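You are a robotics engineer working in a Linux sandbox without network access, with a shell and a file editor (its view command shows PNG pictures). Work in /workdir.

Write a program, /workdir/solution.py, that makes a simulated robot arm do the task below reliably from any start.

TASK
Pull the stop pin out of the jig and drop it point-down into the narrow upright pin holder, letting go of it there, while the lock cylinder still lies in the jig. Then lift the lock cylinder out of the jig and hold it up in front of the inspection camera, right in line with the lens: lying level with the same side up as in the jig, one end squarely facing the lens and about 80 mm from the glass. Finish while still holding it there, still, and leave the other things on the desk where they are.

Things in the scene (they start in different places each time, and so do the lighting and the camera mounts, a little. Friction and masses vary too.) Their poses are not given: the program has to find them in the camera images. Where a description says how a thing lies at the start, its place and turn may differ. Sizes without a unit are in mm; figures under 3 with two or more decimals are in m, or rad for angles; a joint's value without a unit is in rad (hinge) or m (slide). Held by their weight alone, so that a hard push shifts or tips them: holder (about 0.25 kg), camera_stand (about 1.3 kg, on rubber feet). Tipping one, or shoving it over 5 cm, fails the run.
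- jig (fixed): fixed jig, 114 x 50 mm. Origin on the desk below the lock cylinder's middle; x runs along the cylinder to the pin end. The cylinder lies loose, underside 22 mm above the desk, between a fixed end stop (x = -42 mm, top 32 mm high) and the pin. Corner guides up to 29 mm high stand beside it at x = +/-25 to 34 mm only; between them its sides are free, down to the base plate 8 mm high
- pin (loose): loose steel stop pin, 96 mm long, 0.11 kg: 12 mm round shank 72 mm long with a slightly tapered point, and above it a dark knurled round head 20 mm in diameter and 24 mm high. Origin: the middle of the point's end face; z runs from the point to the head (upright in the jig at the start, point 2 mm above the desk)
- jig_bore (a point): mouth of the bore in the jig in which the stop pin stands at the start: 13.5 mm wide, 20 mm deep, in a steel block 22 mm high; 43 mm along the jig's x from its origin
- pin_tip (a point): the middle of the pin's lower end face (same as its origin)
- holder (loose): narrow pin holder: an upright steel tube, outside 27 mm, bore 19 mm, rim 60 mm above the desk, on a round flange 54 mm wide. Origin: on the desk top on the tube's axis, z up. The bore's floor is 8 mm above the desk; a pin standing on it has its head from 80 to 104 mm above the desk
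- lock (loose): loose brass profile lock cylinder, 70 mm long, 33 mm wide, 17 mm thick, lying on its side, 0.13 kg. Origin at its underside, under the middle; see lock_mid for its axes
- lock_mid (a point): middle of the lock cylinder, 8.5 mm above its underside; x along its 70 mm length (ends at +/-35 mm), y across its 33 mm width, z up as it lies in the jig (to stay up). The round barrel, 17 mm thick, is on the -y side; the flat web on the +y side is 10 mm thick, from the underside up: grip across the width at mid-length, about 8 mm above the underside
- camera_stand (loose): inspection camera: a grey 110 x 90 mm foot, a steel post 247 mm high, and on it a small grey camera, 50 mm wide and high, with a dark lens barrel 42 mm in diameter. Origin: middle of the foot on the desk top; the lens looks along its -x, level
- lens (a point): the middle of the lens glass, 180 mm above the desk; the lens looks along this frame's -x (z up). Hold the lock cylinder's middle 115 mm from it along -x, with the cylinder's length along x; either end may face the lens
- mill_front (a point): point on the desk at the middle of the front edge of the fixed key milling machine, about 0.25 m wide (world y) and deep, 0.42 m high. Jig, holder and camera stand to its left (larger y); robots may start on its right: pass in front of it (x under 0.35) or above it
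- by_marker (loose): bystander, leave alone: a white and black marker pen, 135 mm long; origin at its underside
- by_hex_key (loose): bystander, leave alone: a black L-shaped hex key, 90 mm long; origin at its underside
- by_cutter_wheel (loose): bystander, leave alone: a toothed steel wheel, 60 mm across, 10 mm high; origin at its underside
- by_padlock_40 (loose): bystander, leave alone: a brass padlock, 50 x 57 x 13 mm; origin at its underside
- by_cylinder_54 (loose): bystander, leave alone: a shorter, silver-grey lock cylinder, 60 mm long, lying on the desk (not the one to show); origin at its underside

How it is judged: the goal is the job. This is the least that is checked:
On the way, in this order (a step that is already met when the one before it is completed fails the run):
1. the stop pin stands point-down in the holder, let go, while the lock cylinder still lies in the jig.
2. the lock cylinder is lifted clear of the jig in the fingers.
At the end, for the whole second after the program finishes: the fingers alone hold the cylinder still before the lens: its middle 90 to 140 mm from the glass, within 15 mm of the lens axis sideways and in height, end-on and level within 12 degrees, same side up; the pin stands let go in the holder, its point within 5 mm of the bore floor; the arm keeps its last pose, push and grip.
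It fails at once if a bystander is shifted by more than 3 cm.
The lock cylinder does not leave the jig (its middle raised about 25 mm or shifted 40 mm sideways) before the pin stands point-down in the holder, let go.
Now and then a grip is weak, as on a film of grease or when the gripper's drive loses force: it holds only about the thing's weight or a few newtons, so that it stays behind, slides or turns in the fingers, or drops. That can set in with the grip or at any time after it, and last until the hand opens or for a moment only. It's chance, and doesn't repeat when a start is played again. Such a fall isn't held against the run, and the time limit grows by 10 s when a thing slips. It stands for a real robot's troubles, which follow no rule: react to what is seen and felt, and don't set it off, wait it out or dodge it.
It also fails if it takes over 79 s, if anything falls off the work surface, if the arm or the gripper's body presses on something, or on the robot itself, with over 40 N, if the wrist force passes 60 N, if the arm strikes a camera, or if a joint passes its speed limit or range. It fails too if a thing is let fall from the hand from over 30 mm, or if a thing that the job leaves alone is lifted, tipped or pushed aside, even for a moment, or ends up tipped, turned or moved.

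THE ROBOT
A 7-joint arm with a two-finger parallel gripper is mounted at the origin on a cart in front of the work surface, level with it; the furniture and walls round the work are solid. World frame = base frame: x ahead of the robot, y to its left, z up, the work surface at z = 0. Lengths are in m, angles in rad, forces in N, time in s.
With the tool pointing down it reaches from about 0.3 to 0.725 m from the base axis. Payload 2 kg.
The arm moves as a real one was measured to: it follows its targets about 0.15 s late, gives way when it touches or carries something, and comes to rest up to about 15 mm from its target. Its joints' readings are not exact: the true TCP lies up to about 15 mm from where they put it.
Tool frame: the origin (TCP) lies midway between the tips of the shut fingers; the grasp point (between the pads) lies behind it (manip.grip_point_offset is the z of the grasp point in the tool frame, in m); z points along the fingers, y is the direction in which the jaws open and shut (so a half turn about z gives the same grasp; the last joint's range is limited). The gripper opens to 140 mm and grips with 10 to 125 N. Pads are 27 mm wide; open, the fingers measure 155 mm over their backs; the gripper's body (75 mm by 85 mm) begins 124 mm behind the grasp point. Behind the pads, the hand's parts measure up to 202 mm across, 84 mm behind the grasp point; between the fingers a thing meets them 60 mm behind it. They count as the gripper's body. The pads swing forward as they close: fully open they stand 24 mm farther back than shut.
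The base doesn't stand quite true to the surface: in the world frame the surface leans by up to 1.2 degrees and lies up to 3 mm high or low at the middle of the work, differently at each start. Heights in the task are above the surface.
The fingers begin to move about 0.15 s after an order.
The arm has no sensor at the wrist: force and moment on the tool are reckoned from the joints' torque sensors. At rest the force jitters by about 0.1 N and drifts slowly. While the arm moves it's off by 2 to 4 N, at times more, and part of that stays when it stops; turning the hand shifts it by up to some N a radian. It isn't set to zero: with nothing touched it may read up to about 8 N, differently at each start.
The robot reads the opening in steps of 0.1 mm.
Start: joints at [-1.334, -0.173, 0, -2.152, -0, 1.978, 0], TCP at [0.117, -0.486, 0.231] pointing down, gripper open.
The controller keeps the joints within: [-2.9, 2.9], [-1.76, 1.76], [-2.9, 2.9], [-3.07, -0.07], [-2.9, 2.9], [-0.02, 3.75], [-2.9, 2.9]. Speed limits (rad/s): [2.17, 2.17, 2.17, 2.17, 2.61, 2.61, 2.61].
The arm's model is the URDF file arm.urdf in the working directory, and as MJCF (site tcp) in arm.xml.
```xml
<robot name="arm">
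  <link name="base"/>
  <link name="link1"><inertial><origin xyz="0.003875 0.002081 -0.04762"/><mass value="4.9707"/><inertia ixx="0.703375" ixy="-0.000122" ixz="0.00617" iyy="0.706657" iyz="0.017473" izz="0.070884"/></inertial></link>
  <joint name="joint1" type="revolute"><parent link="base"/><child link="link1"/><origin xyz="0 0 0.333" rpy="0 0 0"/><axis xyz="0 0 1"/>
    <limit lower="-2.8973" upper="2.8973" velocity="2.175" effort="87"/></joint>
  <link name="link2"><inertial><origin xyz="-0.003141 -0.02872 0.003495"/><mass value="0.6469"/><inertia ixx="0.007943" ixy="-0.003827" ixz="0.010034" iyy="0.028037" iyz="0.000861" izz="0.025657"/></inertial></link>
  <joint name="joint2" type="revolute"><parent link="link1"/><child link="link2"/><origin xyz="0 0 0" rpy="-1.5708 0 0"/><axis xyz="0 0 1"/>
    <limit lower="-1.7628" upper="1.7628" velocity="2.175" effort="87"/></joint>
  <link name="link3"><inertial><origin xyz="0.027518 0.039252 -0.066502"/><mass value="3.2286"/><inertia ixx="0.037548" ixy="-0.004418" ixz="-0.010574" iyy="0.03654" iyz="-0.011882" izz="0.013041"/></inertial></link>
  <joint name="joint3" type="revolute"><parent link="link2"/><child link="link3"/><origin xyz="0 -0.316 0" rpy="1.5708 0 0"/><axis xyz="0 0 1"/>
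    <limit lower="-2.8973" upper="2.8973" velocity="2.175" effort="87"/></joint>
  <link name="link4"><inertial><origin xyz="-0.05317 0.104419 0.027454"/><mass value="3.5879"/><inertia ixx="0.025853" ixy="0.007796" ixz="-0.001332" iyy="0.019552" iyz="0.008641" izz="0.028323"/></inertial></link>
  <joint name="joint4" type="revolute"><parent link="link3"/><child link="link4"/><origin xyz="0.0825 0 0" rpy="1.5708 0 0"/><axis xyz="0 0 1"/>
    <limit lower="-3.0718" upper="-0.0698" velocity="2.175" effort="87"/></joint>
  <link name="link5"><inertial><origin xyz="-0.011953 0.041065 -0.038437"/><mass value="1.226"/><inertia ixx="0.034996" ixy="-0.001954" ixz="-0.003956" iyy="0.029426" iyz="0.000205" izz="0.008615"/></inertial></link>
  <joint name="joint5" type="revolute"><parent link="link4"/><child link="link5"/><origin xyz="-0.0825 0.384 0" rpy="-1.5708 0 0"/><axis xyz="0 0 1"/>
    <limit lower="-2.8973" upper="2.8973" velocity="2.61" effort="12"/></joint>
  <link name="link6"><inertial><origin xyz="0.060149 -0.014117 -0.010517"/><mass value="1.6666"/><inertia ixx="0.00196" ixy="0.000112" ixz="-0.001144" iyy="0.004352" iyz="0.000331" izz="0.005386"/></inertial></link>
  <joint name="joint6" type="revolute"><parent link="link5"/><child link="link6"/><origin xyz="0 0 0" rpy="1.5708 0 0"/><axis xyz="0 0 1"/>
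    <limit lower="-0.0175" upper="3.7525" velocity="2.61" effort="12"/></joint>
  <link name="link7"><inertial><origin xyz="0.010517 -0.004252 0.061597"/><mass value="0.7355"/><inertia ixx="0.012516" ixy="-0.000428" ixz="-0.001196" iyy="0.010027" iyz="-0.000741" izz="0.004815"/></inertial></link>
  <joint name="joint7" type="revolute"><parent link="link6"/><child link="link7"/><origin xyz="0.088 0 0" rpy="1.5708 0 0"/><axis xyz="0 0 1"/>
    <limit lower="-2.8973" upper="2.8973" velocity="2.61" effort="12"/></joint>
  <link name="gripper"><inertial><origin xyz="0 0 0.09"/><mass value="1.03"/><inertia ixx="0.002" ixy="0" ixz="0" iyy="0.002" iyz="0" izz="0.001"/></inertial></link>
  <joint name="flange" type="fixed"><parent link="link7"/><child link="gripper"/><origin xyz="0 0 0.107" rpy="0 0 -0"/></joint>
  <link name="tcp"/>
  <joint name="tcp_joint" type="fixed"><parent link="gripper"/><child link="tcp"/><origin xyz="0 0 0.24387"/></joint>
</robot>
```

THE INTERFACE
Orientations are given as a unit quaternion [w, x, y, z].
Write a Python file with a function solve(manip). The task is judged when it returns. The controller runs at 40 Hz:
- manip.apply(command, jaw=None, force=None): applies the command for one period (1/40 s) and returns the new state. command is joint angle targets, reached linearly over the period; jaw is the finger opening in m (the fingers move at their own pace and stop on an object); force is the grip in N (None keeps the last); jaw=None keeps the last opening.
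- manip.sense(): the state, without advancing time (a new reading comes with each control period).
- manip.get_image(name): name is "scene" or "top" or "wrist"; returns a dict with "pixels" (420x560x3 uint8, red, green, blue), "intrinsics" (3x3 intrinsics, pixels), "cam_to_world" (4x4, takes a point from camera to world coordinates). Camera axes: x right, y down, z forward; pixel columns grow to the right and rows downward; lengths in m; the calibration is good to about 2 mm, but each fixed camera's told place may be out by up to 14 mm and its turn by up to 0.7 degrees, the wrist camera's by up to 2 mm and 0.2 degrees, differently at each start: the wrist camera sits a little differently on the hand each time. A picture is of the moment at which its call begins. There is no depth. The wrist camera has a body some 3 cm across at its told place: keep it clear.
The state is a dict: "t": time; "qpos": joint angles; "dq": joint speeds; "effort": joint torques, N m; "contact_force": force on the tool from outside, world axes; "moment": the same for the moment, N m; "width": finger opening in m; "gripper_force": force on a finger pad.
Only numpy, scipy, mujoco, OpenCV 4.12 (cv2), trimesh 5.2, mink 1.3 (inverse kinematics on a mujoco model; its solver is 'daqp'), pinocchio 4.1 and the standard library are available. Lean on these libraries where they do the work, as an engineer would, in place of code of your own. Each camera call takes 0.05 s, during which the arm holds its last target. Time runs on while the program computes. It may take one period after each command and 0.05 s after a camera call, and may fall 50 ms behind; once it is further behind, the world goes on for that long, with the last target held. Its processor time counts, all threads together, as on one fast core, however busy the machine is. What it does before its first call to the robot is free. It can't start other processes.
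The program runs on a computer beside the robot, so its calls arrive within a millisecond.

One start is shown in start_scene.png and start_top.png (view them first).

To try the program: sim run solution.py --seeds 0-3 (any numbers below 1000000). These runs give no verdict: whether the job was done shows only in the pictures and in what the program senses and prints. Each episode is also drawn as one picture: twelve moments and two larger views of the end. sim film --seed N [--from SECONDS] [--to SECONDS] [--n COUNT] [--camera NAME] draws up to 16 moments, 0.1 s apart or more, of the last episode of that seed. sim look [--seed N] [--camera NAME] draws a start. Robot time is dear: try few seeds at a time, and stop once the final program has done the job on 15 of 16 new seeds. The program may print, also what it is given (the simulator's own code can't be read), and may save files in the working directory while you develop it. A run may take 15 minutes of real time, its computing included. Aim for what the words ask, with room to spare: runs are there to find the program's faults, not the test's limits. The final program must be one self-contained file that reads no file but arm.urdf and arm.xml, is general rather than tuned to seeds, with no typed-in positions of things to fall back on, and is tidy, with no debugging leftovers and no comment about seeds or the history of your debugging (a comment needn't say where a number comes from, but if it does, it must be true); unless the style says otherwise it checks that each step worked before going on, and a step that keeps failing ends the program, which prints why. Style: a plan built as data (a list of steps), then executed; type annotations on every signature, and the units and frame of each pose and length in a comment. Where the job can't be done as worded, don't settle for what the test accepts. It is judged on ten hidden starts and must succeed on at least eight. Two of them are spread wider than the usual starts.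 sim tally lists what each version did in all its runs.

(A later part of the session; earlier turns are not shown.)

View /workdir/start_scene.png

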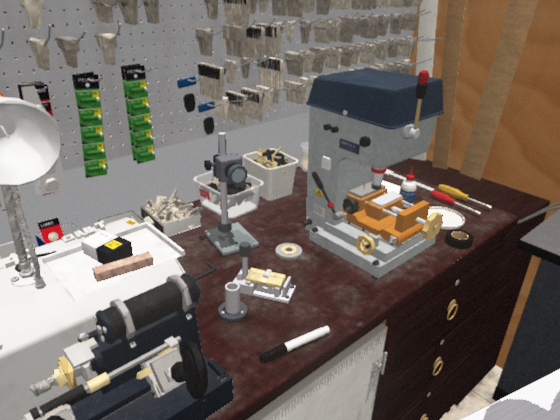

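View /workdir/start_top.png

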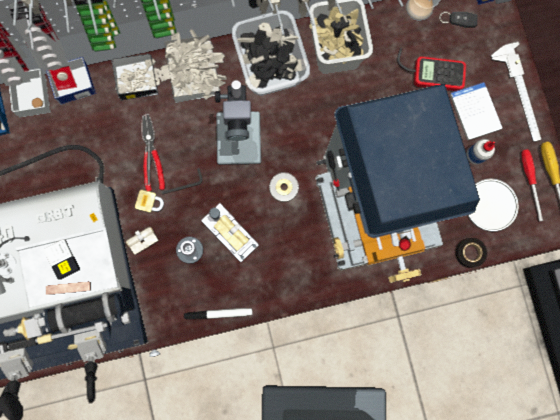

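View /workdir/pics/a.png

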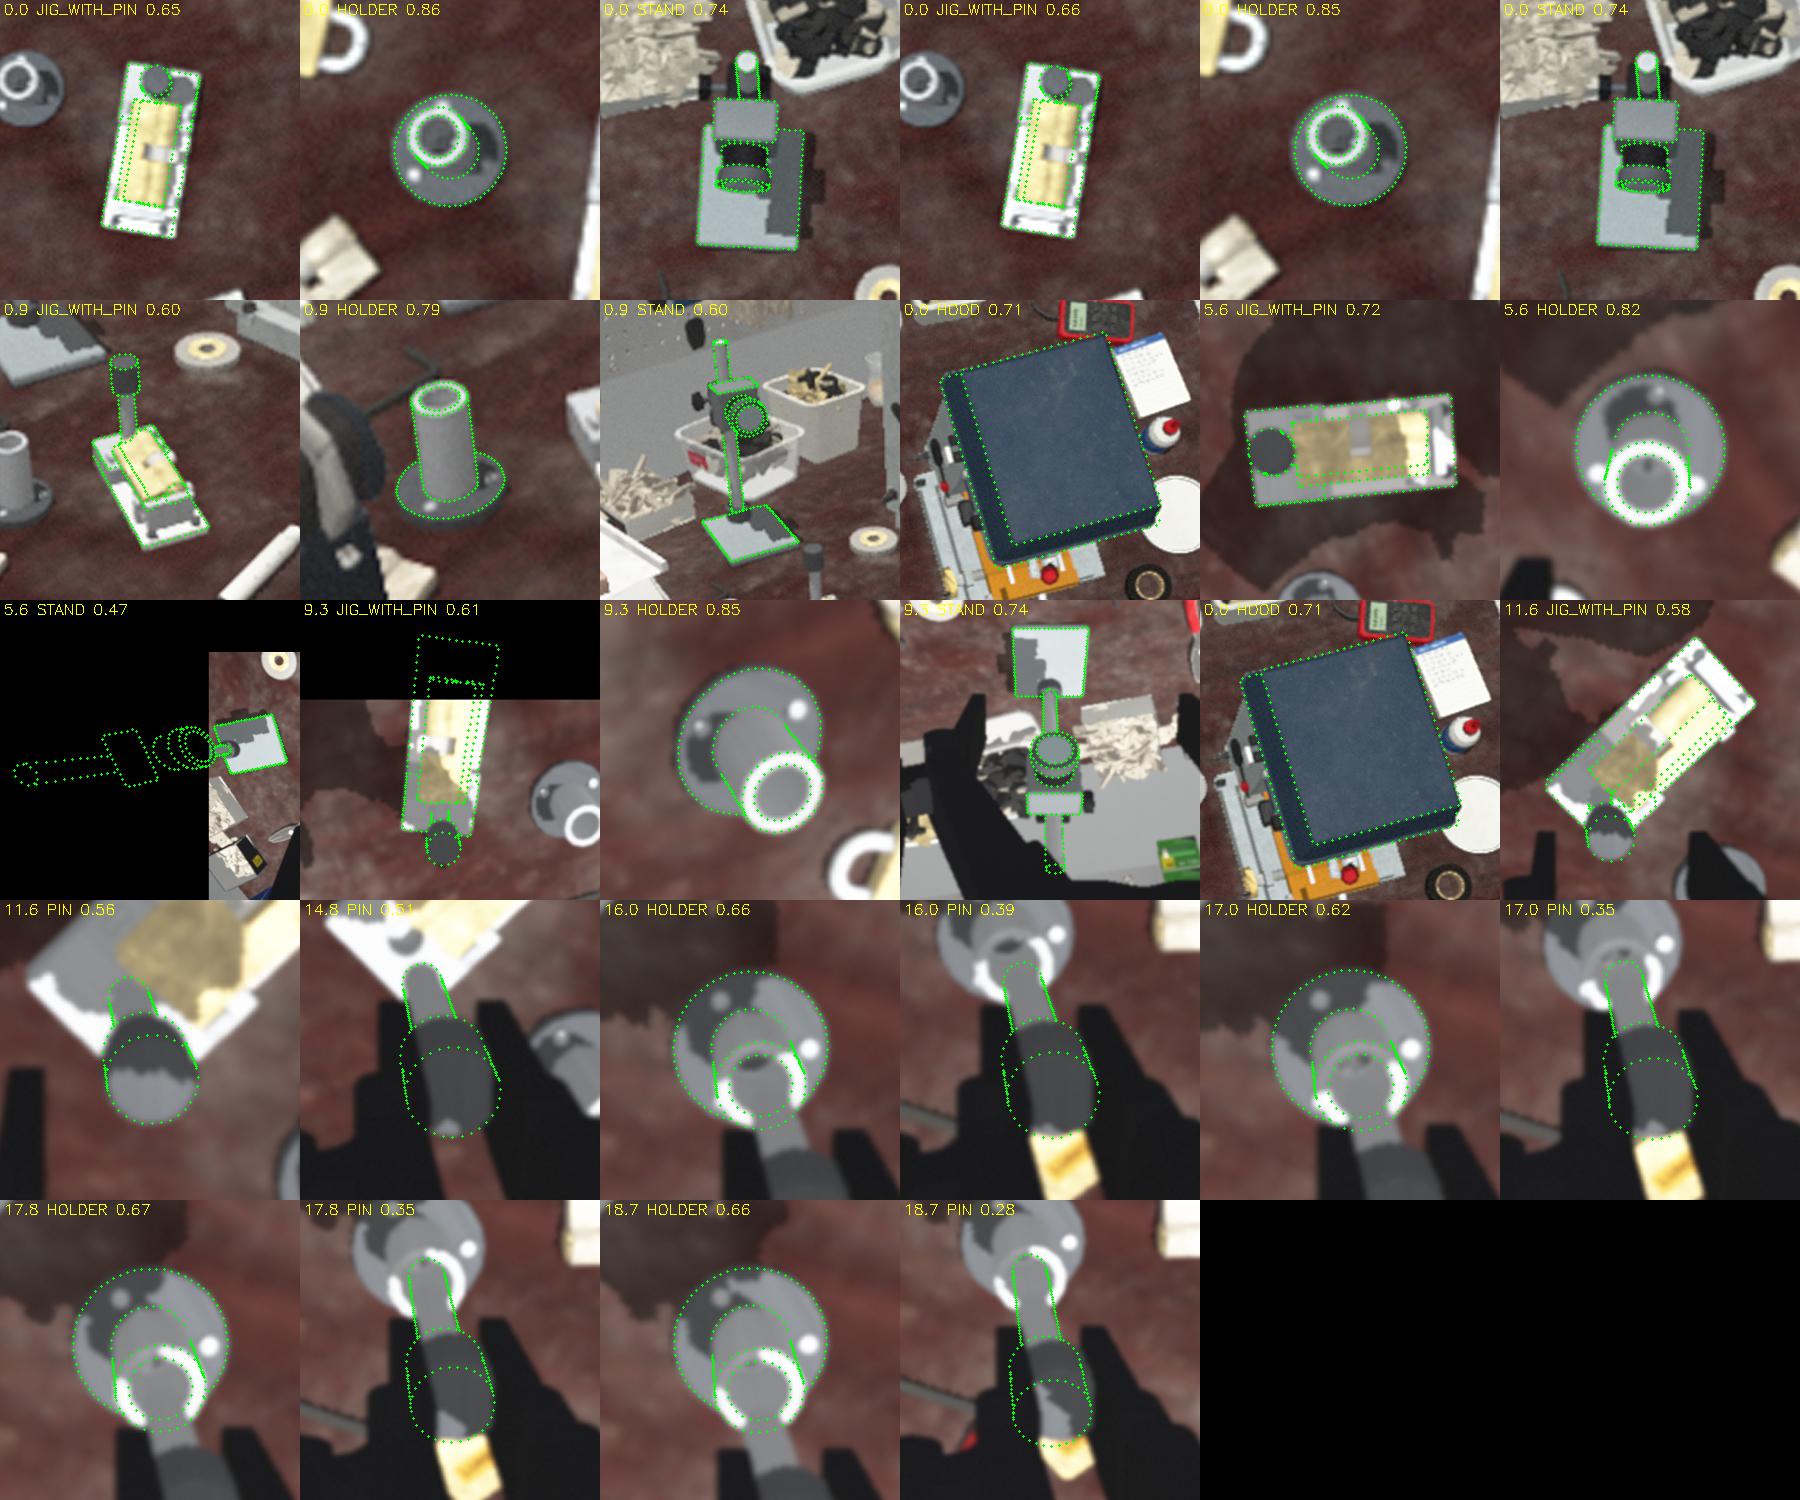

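```bash
cd /workdir; cat > dev/trk.py <<'E'
import sys,pickle;sys.path[:0]=['.','dev']
from solution import *
L=pickle.load(open('data/r%s.pkl'%sys.argv[1],'rb'));K=Kinematics();t0=float(sys.argv[2]) if len(sys.argv)>2 else 0;t1=float(sys.argv[3]) if len(sys.argv)>3 else 999
G=[l for l in L['log'] if t0<=l[1]['t']<=t1];t=np.array([l[1]['t'] for l in G])
E=np.array([carry(K.tool(s['qpos']),(0,0,.05))-carry(K.tool(w),(0,0,.05)) for u,s,w,k in G])*1000
F=np.array([l[1]['contact_force'] for l in G]);P=np.array([K.tool(l[1]['qpos']+L['state'][:7])[:3,3] for l in G])
X=np.array([[l[1]['width']*1000,l[1]['gripper_force'],0] for l in G])
W=np.full((1000,1600,3),255,'u1');x=(t-t[0])/(t[-1]-t[0])*1599
for s in range(int(t[0])+1,int(t[-1])+1): u=int(np.interp(s,t,x));cv2.line(W,(u,0),(u,999),(225,225,225));cv2.putText(W,str(s),(u,995),0,.4,(0,0,0))
for r,(A,sc,n) in enumerate(((E,5,'err +-5mm'),(F,15,'force +-15N'),(P-[.5,.25,.15],.2,'pos'),(X-35,35,'width,grip 0..70'))):
    for g in range(-5,6): cv2.line(W,(0,r*250+125+g*24),(1600,r*250+125+g*24),(0,0,0) if g==0 else (225,225,225))
    cv2.putText(W,n,(3,r*250+20),0,.5,(0,0,0))
    for j,c in enumerate(((0,0,255),(0,160,0),(255,0,0))): cv2.polylines(W,[np.int32(np.c_[x,r*250+125-np.clip(A[:,j]/sc,-1,1)*120])],False,c)
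cv2.imwrite('pics/b.png',W)
E
python dev/trk.py 0
```

View /workdir/pics/b.png

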